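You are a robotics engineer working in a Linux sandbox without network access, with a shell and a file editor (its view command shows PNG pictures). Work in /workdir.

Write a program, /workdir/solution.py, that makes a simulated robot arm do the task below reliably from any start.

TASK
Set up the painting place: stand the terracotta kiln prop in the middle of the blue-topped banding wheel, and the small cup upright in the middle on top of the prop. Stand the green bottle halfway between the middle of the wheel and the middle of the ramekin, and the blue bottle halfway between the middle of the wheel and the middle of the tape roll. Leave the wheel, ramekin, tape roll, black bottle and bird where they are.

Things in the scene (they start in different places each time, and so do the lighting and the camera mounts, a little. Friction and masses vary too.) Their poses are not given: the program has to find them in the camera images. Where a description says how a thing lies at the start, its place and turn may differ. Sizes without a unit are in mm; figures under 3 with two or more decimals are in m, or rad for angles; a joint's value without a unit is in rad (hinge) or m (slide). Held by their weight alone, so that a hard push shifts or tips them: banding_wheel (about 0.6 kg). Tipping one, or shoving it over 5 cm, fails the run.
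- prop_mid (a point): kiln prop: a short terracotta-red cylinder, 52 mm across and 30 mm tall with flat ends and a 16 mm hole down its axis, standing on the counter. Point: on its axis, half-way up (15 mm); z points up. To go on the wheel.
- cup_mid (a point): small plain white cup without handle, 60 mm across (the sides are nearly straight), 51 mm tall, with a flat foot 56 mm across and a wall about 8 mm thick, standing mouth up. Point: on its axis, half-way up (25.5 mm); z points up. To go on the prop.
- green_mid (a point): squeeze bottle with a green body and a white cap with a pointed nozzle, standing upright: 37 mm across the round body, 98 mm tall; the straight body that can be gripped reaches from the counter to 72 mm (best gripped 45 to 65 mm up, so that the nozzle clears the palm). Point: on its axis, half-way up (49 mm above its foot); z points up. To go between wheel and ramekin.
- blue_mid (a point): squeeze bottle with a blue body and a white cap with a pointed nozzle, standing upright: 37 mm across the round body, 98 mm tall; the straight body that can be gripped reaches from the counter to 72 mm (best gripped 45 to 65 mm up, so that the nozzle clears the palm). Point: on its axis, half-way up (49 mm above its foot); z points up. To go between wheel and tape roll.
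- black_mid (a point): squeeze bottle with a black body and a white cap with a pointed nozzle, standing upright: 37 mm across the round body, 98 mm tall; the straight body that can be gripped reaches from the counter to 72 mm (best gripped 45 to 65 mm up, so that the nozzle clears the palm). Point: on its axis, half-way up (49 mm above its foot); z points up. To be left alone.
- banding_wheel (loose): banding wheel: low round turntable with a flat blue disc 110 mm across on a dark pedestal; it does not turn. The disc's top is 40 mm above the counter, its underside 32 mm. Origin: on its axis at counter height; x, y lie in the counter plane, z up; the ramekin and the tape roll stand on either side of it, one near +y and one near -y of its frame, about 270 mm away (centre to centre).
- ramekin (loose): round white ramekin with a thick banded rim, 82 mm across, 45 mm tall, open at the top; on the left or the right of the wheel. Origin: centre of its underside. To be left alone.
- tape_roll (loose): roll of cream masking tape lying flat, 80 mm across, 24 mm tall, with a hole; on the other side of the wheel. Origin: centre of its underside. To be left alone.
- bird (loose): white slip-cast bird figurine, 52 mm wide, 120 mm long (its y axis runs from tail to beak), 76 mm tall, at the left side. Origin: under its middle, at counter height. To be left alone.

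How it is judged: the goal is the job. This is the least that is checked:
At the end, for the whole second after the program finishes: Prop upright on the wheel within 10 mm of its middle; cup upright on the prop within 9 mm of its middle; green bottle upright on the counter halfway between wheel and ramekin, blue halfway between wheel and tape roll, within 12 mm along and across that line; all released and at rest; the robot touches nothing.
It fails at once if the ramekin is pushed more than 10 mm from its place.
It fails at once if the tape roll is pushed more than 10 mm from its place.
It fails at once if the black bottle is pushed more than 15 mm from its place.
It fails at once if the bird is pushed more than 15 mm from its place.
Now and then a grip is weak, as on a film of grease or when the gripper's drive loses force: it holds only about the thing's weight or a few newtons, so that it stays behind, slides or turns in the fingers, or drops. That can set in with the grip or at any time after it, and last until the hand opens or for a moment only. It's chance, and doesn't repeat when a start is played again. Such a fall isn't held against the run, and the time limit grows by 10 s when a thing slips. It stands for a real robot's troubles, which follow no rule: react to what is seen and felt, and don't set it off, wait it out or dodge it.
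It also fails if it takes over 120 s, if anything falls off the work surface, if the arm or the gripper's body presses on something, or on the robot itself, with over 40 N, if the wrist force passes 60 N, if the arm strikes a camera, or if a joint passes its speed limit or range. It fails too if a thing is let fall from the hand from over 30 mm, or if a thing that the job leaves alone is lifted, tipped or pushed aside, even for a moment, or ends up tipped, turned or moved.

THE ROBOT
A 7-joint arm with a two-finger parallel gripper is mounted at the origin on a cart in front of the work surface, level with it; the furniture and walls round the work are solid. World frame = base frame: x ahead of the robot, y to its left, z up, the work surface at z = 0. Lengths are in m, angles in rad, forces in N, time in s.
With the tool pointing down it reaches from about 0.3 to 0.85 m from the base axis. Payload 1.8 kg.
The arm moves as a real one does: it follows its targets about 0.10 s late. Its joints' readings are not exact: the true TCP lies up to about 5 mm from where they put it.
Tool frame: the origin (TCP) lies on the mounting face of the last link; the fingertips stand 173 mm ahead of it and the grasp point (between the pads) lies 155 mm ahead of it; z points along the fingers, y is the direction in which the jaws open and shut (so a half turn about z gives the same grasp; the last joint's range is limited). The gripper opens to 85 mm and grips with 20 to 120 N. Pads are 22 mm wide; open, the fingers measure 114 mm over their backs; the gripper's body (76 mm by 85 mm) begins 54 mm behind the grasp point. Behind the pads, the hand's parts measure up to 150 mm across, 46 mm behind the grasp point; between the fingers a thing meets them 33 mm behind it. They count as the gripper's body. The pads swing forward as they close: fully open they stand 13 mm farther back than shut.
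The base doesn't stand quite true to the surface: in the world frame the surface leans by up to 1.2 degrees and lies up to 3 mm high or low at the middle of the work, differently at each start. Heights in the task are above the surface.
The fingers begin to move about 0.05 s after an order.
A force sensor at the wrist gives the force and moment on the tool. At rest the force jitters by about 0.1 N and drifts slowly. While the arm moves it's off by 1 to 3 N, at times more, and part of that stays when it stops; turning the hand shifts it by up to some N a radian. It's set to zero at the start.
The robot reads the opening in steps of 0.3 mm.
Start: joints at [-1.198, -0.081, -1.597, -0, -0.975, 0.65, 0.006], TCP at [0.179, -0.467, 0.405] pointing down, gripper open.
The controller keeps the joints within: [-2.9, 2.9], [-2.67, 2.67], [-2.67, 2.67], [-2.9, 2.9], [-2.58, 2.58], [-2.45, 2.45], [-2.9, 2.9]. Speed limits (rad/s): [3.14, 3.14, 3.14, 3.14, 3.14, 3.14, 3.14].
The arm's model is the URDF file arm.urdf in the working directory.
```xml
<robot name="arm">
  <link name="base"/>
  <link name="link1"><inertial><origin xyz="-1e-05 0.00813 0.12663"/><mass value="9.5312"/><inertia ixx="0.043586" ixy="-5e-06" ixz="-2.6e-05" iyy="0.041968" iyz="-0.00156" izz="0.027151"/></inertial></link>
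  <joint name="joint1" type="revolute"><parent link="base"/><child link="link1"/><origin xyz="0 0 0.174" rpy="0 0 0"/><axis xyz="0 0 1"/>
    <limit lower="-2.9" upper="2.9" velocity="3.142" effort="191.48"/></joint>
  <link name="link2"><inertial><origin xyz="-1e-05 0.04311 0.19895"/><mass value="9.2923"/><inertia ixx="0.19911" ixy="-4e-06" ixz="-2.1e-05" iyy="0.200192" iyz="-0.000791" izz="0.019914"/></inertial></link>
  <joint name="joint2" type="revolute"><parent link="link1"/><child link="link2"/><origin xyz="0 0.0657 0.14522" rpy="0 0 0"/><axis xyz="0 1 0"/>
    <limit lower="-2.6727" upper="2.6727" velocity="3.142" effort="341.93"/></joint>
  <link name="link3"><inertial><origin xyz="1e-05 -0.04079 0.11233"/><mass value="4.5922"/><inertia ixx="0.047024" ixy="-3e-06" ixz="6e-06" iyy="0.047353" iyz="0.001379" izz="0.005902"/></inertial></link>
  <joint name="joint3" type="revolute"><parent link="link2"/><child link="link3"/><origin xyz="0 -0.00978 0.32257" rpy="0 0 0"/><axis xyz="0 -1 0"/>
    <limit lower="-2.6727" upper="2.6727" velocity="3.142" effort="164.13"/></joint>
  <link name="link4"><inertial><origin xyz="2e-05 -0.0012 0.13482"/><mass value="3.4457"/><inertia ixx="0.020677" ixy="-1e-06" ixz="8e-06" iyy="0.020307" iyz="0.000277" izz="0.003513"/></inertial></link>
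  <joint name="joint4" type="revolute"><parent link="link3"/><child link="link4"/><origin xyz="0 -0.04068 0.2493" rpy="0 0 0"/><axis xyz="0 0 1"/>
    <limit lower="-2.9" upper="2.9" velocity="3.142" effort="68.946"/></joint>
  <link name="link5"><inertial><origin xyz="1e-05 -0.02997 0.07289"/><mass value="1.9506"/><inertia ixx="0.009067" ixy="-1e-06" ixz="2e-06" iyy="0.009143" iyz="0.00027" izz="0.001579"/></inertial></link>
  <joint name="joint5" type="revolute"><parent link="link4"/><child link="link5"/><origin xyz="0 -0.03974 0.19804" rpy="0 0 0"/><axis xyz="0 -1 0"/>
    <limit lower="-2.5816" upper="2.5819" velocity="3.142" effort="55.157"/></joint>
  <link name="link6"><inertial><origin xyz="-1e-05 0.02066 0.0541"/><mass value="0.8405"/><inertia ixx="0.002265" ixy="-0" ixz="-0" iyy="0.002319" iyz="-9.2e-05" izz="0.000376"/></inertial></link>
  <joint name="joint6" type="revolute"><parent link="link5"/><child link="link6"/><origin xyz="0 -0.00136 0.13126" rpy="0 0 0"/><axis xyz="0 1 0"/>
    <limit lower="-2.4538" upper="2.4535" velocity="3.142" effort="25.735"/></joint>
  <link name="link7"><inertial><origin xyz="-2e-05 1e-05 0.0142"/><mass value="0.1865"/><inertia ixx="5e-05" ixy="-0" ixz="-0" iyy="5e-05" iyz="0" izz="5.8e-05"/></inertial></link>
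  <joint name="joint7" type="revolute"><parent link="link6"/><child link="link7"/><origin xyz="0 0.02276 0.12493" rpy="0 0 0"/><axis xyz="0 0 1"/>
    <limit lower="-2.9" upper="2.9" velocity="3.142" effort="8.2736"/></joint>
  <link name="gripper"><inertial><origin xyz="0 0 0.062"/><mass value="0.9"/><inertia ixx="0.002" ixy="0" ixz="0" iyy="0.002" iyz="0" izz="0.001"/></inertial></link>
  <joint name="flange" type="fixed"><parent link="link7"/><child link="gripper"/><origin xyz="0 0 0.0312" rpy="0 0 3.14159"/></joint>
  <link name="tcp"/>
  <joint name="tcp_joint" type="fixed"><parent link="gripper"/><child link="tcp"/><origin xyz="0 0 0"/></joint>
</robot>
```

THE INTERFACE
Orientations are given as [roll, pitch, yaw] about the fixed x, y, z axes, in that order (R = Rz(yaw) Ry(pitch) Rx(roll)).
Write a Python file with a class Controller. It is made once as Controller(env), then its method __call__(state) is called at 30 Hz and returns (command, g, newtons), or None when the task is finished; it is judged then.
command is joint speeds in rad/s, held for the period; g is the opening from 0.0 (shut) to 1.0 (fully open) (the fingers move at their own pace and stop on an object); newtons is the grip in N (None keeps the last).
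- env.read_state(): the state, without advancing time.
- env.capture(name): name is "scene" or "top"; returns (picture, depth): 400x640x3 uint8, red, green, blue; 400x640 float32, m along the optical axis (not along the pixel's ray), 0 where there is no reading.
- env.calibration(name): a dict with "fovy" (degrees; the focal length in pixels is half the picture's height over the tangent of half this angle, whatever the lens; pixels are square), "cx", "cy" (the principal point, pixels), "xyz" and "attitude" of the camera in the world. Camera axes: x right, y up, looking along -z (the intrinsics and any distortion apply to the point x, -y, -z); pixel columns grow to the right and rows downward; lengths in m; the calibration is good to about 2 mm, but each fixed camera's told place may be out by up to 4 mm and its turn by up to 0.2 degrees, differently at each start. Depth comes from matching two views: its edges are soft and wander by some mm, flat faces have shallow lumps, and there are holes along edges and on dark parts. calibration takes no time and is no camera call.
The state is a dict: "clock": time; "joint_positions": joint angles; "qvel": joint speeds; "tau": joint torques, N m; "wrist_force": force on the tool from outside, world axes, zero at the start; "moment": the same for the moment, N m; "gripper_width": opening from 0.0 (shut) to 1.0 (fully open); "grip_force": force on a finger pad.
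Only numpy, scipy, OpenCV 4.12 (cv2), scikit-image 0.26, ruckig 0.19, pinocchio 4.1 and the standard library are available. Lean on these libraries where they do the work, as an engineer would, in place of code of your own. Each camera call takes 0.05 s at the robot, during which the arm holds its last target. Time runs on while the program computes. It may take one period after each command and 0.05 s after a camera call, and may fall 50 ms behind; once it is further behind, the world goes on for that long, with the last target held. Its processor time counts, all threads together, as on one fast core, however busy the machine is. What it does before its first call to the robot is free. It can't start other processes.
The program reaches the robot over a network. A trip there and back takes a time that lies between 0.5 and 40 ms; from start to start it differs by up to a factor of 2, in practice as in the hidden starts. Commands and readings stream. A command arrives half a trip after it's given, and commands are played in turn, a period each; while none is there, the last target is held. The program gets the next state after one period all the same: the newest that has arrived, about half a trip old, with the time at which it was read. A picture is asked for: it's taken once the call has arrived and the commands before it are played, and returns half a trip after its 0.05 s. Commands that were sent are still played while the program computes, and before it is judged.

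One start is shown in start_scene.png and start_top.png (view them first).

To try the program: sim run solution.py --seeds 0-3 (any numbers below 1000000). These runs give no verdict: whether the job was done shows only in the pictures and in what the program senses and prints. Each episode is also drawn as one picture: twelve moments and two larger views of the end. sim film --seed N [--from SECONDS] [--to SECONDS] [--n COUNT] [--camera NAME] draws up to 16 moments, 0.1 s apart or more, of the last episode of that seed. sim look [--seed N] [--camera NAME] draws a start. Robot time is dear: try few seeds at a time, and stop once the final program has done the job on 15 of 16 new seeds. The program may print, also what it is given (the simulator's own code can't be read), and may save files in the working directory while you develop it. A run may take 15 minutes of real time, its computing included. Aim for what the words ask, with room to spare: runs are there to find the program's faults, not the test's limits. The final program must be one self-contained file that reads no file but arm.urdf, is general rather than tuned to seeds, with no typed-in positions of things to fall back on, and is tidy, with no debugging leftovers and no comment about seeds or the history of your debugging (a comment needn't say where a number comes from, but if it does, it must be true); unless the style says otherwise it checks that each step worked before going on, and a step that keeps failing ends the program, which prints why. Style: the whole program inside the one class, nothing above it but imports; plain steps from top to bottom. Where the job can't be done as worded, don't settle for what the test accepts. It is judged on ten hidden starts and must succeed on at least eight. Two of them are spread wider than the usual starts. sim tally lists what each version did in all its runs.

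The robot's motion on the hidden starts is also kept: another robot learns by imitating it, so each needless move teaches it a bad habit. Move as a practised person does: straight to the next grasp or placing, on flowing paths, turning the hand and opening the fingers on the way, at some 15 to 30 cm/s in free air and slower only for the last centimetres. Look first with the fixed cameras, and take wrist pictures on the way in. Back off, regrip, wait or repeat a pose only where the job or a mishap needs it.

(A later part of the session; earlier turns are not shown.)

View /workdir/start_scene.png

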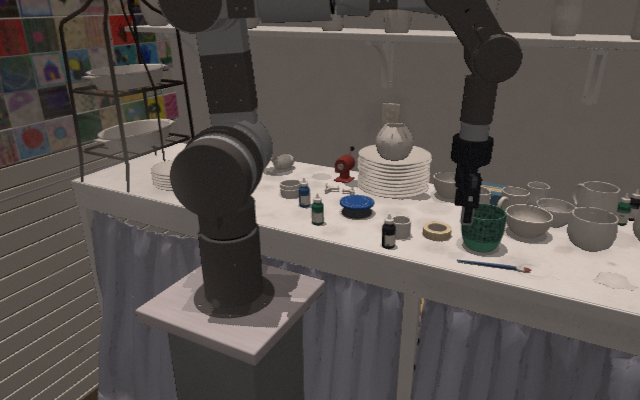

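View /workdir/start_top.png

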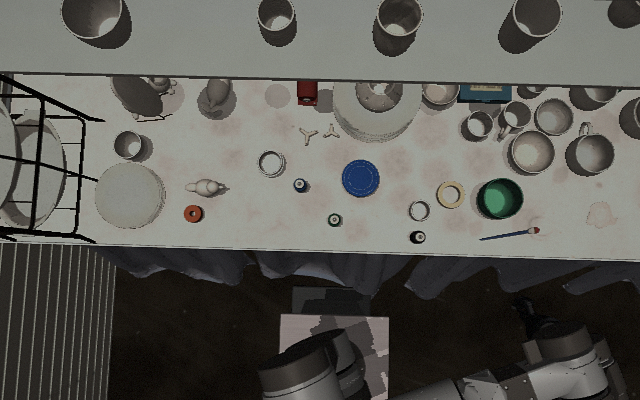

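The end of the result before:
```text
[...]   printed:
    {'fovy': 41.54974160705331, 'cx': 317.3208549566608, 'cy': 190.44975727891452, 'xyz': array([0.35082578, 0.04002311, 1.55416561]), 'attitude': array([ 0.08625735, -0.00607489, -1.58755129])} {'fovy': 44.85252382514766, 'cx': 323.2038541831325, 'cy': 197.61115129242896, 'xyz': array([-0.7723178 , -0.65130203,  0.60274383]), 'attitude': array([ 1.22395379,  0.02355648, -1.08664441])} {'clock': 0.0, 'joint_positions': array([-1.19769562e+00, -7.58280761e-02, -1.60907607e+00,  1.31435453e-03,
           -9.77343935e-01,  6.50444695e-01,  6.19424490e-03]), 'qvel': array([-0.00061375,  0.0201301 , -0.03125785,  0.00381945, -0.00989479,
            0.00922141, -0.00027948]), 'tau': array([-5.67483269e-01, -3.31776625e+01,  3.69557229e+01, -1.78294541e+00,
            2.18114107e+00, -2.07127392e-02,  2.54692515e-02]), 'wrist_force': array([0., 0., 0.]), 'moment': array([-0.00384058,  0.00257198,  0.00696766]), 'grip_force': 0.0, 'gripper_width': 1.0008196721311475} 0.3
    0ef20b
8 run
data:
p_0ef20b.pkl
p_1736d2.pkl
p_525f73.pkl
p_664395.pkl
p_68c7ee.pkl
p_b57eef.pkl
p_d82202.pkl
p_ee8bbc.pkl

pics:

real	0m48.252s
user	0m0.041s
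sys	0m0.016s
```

```bash
cd /workdir; i=0; for h in 664395 68c7ee 525f73 d82202 ee8bbc 1736d2 b57eef 0ef20b; do mv data/p_$h.pkl data/s$i.pkl; i=$((i+1)); done
cat > v.py <<'E'
import pickle,numpy as np,cv2
D=[pickle.load(open(f'data/s{i}.pkl','rb')) for i in range(8)]
t=[cv2.resize(d['top'][0][0][60:280,130:560],None,fx=2,fy=2,interpolation=cv2.INTER_CUBIC) for d in D]
cv2.imwrite('a.png',np.vstack([np.hstack(t[i:i+2]) for i in range(0,8,2)])[...,::-1])
t=[cv2.resize(d['scene'][0][0][110:290,220:540],None,fx=2.7,fy=2.7,interpolation=cv2.INTER_CUBIC) for d in D]
cv2.imwrite('b.png',np.vstack([np.hstack(t[i:i+2]) for i in range(0,8,2)])[...,::-1])
E
python v.py; python -c "import matplotlib"
```

View /workdir/a.png

View /workdir/b.png

```text
Traceback (most recent call last):
  File "<string>", line 1, in <module>
    import matplotlib
ModuleNotFoundError: No module named 'matplotlib'
```

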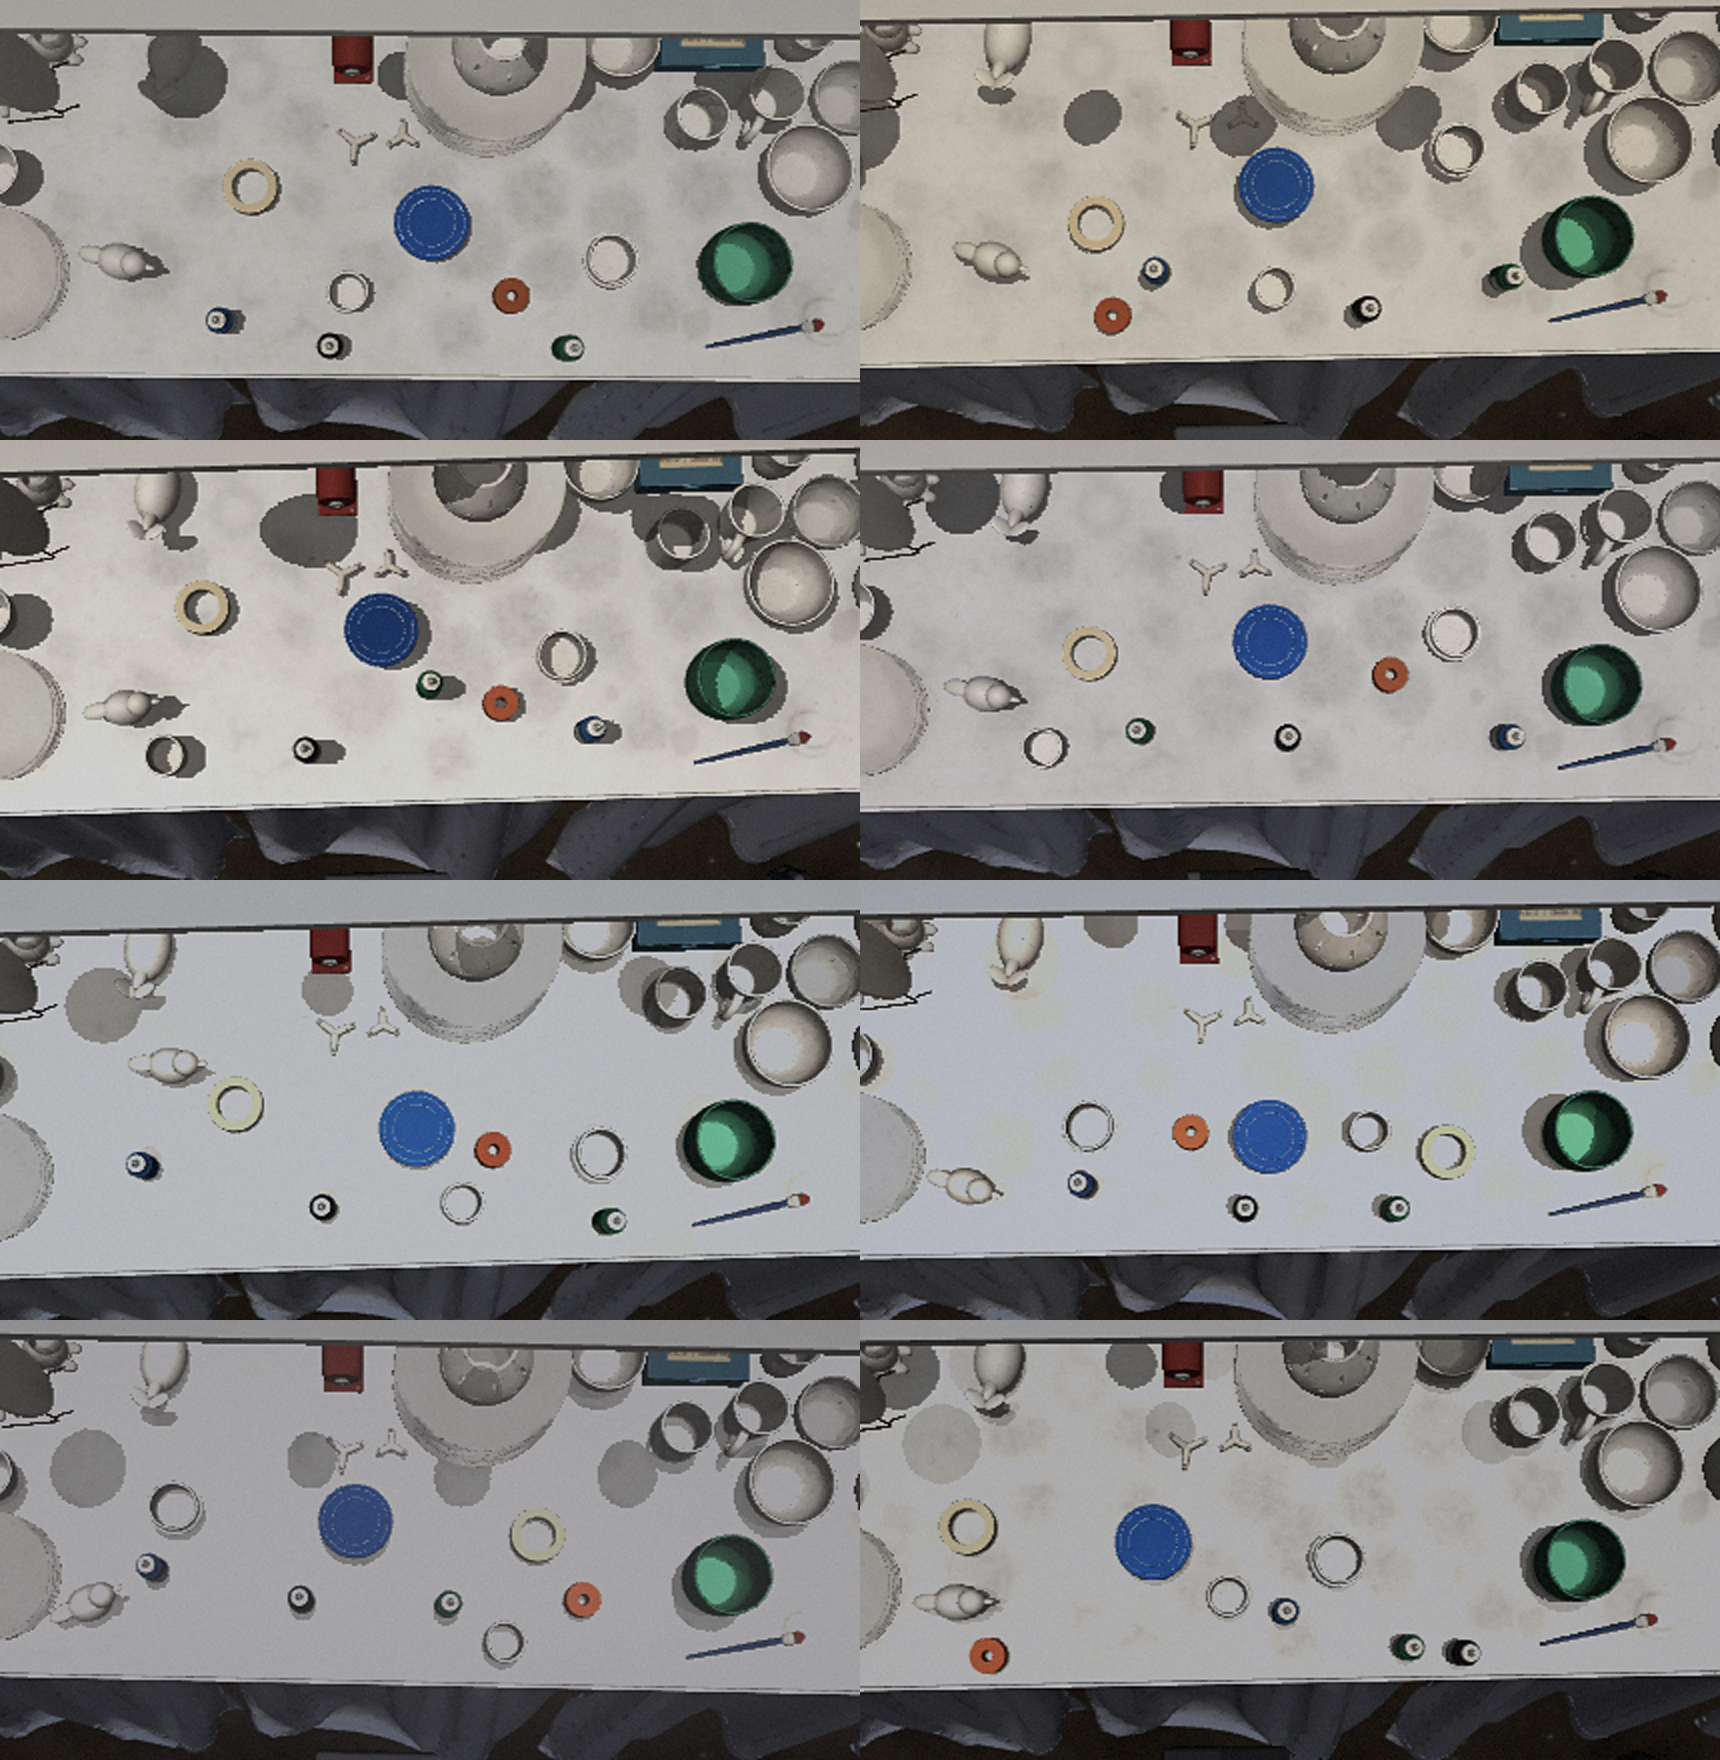

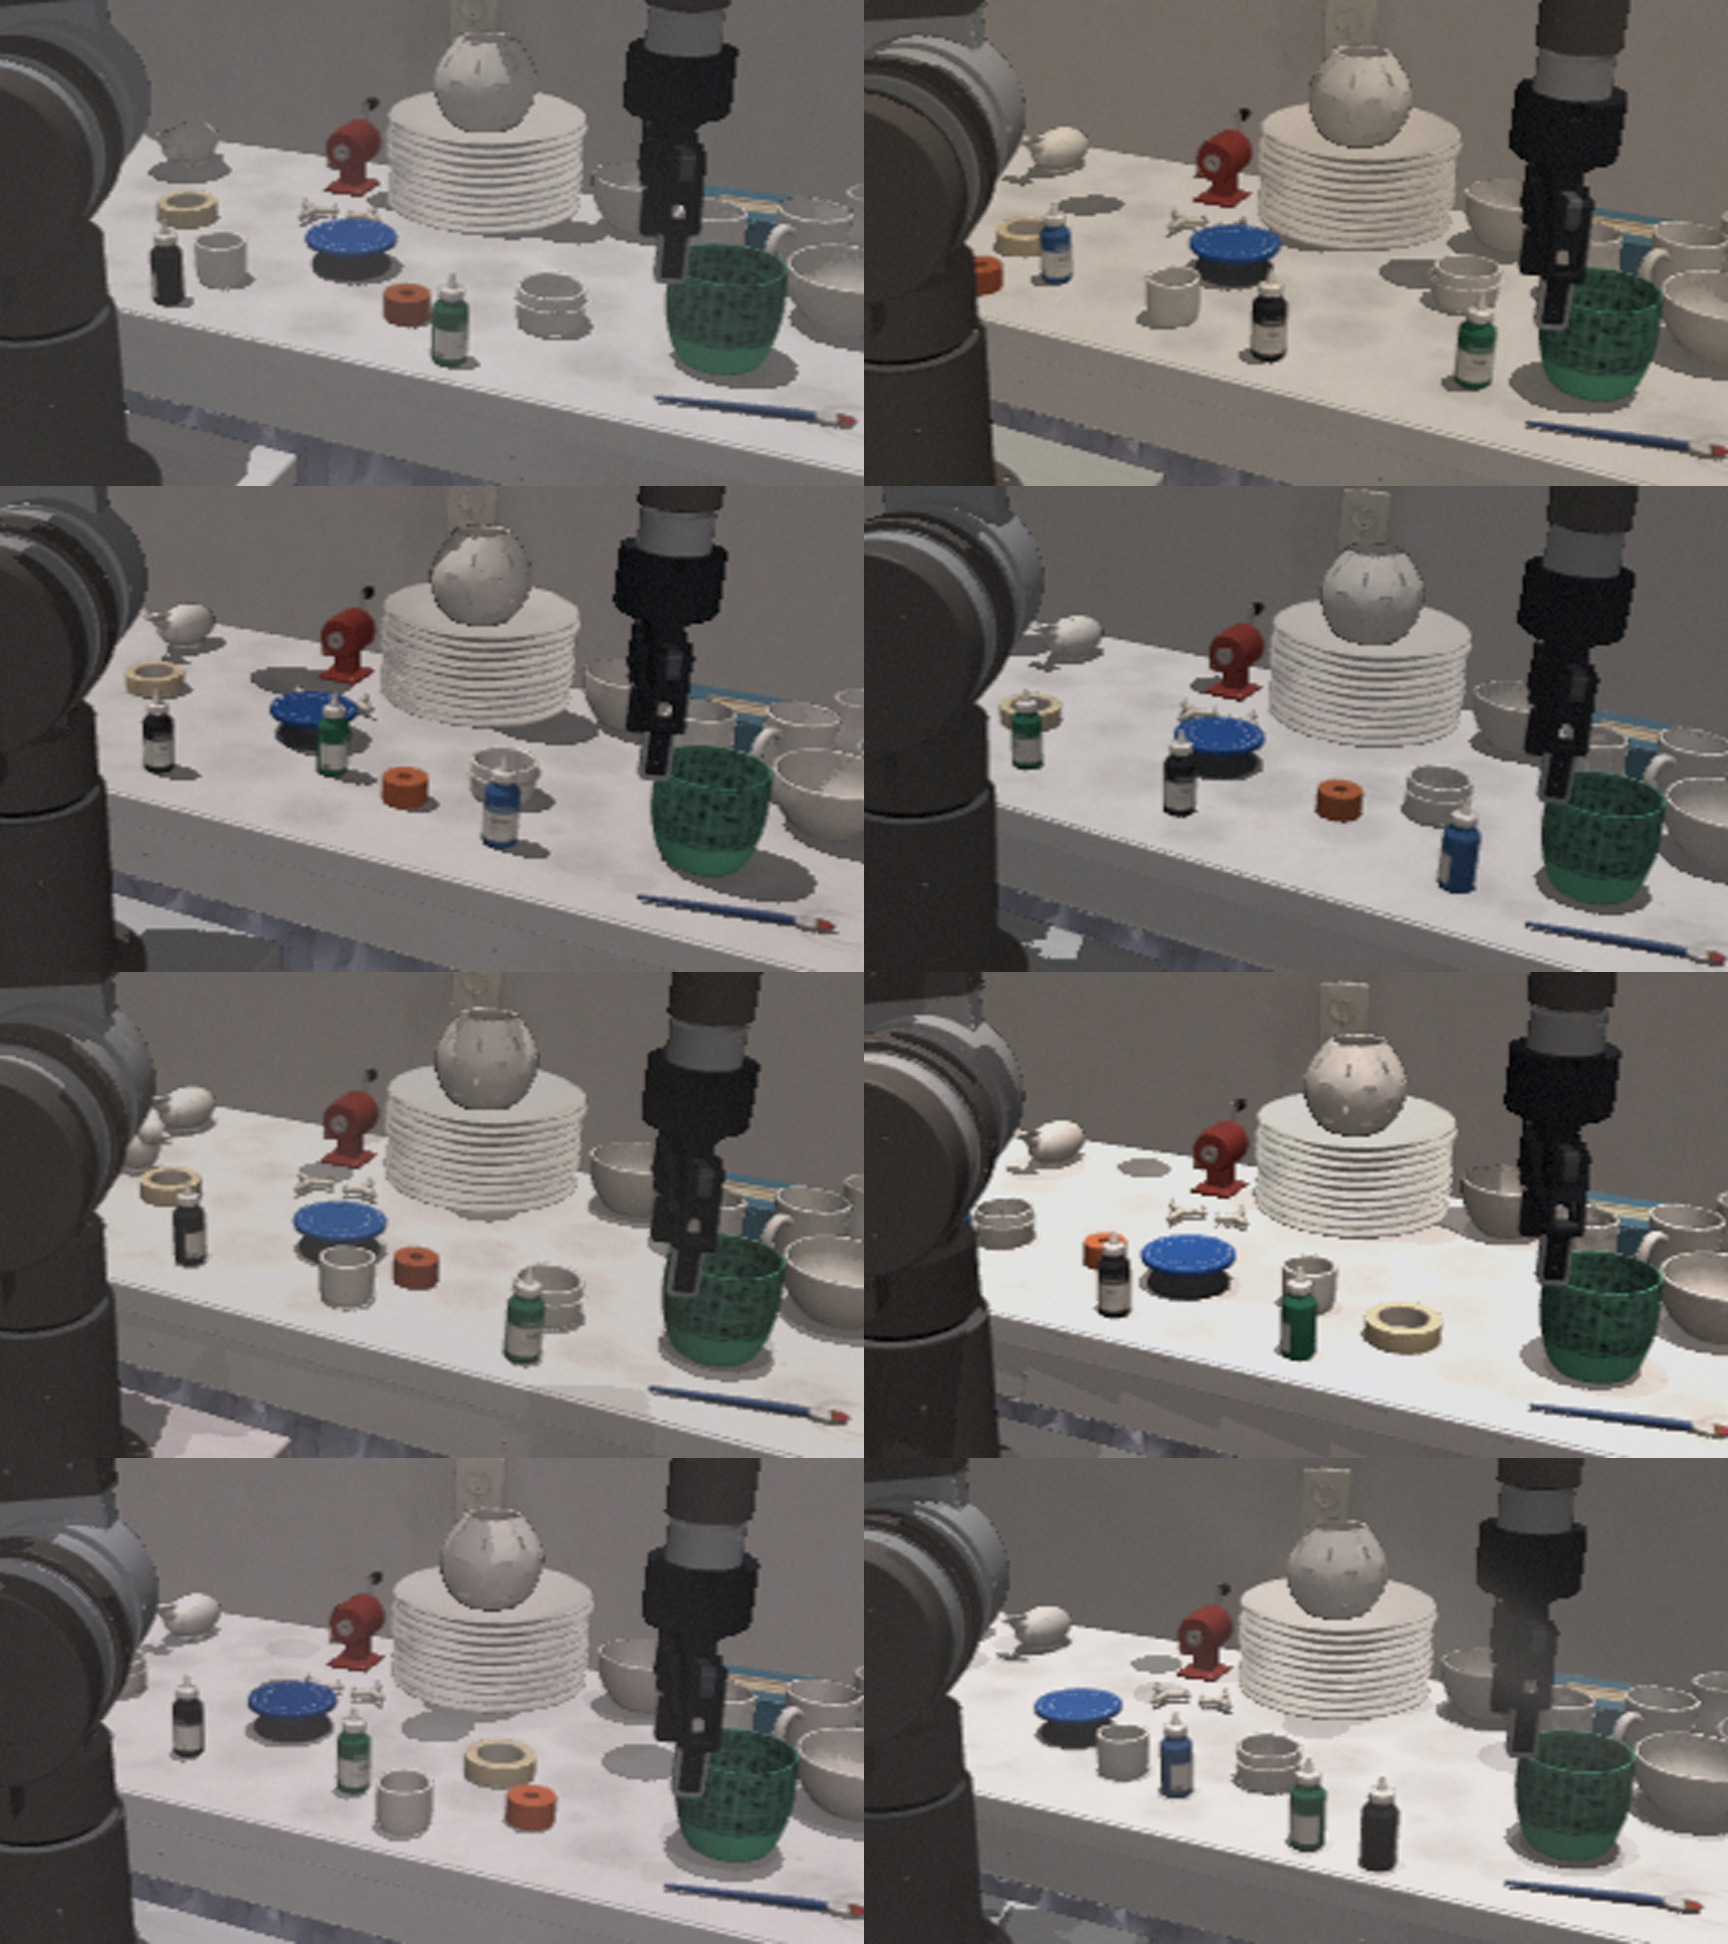

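```bash
cd /workdir; cat > v2.py <<'E'
import pickle,numpy as np,cv2
from scipy.spatial.transform import Rotation as Ro
D=[pickle.load(open(f'data/s{i}.pkl','rb')) for i in range(8)]
def cloud(c,dep):
    f=200/np.tan(np.radians(c['fovy'])/2); R=Ro.from_euler('xyz',c['attitude']).as_matrix()
    v,u=np.mgrid[:400,:640]
    r=np.stack([(u-c['cx'])/f,-(v-c['cy'])/f,-np.ones_like(u)],-1)@R.T
    return c['xyz']+r*dep[...,None]
def plane(P,ok):
    m=ok&(abs(P[...,2])<0.03)&(P[...,0]>0.3)&(P[...,0]<0.7)&(abs(P[...,1])<0.6)
    p=P[m];A=np.c_[p[:,:2],np.ones(len(p))];w=np.ones(len(p),bool)
    for t in(0.012,0.008,0.005,0.005):
        k=np.linalg.lstsq(A[w],p[w,2],rcond=None)[0];w=abs(A@k-p[:,2])<t
    return k,np.std((A@k-p[:,2])[w])
if __name__=='__main__':
  t=[]
  for d in D:
    for n in('top','scene'):
        dep=d[n][0][1];P=cloud(d[n+'_cal'],dep);k,s=plane(P,dep>0)
        print(n,k.round(4),round(k@[.5,0,1],4),round(s,4),'frame diff',np.std((d[n][0][1]-d[n][1][1])[(dep>0)&(d[n][1][1]>0)&(abs(P[...,2])<.02)]))
        if n=='top':
            h=P[...,2]-P[...,:2]@k[:2]-k[2]
            im=cv2.applyColorMap(np.clip((h+.01)/.11*255,0,255).astype('u1'),cv2.COLORMAP_TURBO);im[dep==0]=0
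            t.append(cv2.resize(im[60:280,130:560],None,fx=2,fy=2,interpolation=cv2.INTER_NEAREST))
  cv2.imwrite('a.png',np.vstack([np.hstack(t[i:i+2]) for i in range(0,8,2)]))
  d=D[0];dep=d['top'][0][1];P=cloud(d['top_cal'],dep)
  im=cv2.applyColorMap(np.clip((P[...,2]+.05)/.9*255,0,255).astype('u1'),cv2.COLORMAP_TURBO)
  cv2.imwrite('b.png',cv2.resize(np.vstack([im,d['top'][0][0][...,::-1]]),None,fx=2,fy=2))
  for v in range(0,400,10): print(v,P[v,290].round(3),P[v,380].round(3),P[v,60].round(3))
E
python v2.py
```

View /workdir/a.png

View /workdir/b.png

```text
top [-0.0006  0.0106  0.003 ] 0.0027 0.0026 frame diff 0.0059487135
scene [ 0.0034  0.0145 -0.0016] 0.0001 0.0023 frame diff 0.006678127
top [-0.0176 -0.0004  0.0092] 0.0004 0.0026 frame diff 0.005925891
scene [-0.0089  0.0018  0.0061] 0.0017 0.0023 frame diff 0.0061907405
top [ 0.0101  0.0149 -0.002 ] 0.003 0.0026 frame diff 0.005920892
scene [ 0.0112  0.0169 -0.0063] -0.0007 0.0025 frame diff 0.006186392
top [ 0.0183  0.0023 -0.0101] -0.0009 0.0027 frame diff 0.005993975
scene [ 0.0273  0.0019 -0.0173] -0.0036 0.0025 frame diff 0.006254793
top [-0.0143 -0.0048  0.0073] 0.0002 0.0026 frame diff 0.0059827855
scene [-0.0091 -0.0039  0.0107] 0.0061 0.0024 frame diff 0.006082091
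top [-0.001   0.0171 -0.0067] -0.0072 0.0027 frame diff 0.0060681393
scene [ 0.0025  0.0154 -0.0018] -0.0006 0.0023 frame diff 0.006383583
top [-0.012   0.002   0.0051] -0.0009 0.0027 frame diff 0.0071078134
scene [-0.0074  0.0045  0.0077] 0.004 0.0023 frame diff 0.00624877
top [ 0.0175  0.0175 -0.0092] -0.0005 0.0026 frame diff 0.005776097
scene [ 0.0155  0.0185 -0.009 ] -0.0012 0.0025 frame diff 0.0064147385
0 [0.815 0.112 0.602] [ 0.846 -0.066  0.534] [0.794 0.528 0.646]
10 [0.813 0.115 0.56 ] [ 0.821 -0.065  0.545] [0.777 0.529 0.642]
20 [0.795 0.115 0.555] [ 0.775 -0.058  0.603] [0.761 0.531 0.636]
30 [0.757 0.112 0.599] [ 0.758 -0.059  0.595] [0.779 0.577 0.545]
40 [0.757 0.115 0.549] [ 0.75  -0.062  0.566] [0.761 0.579 0.538]
50 [0.739 0.115 0.542] [ 0.742 -0.065  0.533] [0.739 0.577 0.541]
60 [0.719 0.115 0.539] [ 0.721 -0.065  0.534] [0.718 0.575 0.542]
70 [0.7   0.115 0.535] [ 0.701 -0.065  0.535] [0.698 0.575 0.542]
80 [0.835 0.147 0.031] [0.362 0.049 1.563] [0.838 0.841 0.02 ]
90 [0.814 0.149 0.   ] [ 0.746 -0.098  0.236] [0.809 0.844 0.012]
100 [0.781 0.148 0.009] [ 0.726 -0.1    0.212] [0.778 0.841 0.015]
110 [0.75  0.148 0.009] [ 0.719 -0.109  0.135] [0.362 0.049 1.563]
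120 [0.72  0.148 0.006] [ 0.692 -0.109  0.128] [0.362 0.049 1.563]
130 [ 0.691  0.148 -0.003] [ 0.664 -0.109  0.128] [0.686 0.836 0.015]
140 [0.66  0.147 0.003] [ 0.662 -0.124 -0.006] [0.655 0.833 0.018]
150 [ 0.631  0.147 -0.006] [ 0.63  -0.122  0.004] [0.362 0.049 1.563]
160 [0.599 0.147 0.003] [ 0.6   -0.122  0.001] [0.572 0.752 0.172]
170 [0.569 0.146 0.005] [ 0.57  -0.122 -0.001] [0.539 0.729 0.215]
180 [0.539 0.146 0.005] [ 0.539 -0.121  0.006] [0.52  0.759 0.152]
190 [ 0.509  0.146 -0.001] [ 0.511 -0.123 -0.007] [0.362 0.049 1.563]
200 [0.479 0.146 0.   ] [ 0.479 -0.12   0.017] [0.362 0.049 1.563]
210 [0.449 0.145 0.007] [ 0.449 -0.118  0.031] [0.445 0.814 0.036]
220 [0.42  0.145 0.003] [ 0.421 -0.121  0.003] [0.417 0.827 0.006]
230 [0.389 0.141 0.06 ] [ 0.391 -0.122 -0.005] [0.387 0.82  0.017]
240 [0.361 0.144 0.008] [ 0.362 -0.12   0.007] [0.362 0.049 1.563]
250 [ 0.324  0.167 -0.372] [0.362 0.049 1.563] [0.362 0.049 1.563]
260 [ 0.272  0.192 -0.782] [ 0.29  -0.158 -0.349] [ 0.283  1.028 -0.411]
270 [ 0.223  0.197 -0.873] [ 0.242 -0.183 -0.574] [ 0.245  1.03  -0.419]
280 [ 0.174  0.2   -0.927] [0.362 0.049 1.563] [ 0.209  1.026 -0.414]
290 [ 0.128  0.199 -0.928] [ 0.128 -0.222 -0.947] [ 0.172  1.024 -0.414]
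300 [ 0.083  0.198 -0.919] [ 0.082 -0.222 -0.946] [ 0.134  1.027 -0.424]
310 [ 0.083  0.177 -0.568] [0.362 0.049 1.563] [ 0.096  1.032 -0.438]
320 [0.129 0.142 0.003] [ 0.131 -0.119  0.003] [ 0.06   1.027 -0.431]
330 [0.1   0.142 0.   ] [ 0.103 -0.118  0.006] [ 0.023  1.026 -0.433]
340 [0.074 0.142 0.01 ] [ 0.074 -0.118  0.004] [-0.015  1.029 -0.443]
350 [0.362 0.049 1.563] [ 0.047 -0.118  0.01 ] [-0.05   1.023 -0.435]
360 [0.163 0.102 0.667] [ 0.018 -0.118  0.008] [-0.091  1.03  -0.453]
370 [0.155 0.1   0.702] [-0.012 -0.118 -0.001] [-0.127  1.028 -0.452]
380 [0.139 0.1   0.698] [-0.039 -0.118 -0.   ] [-0.166  1.032 -0.464]
390 [0.123 0.1   0.695] [0.362 0.049 1.563] [-0.199  1.024 -0.452]
```

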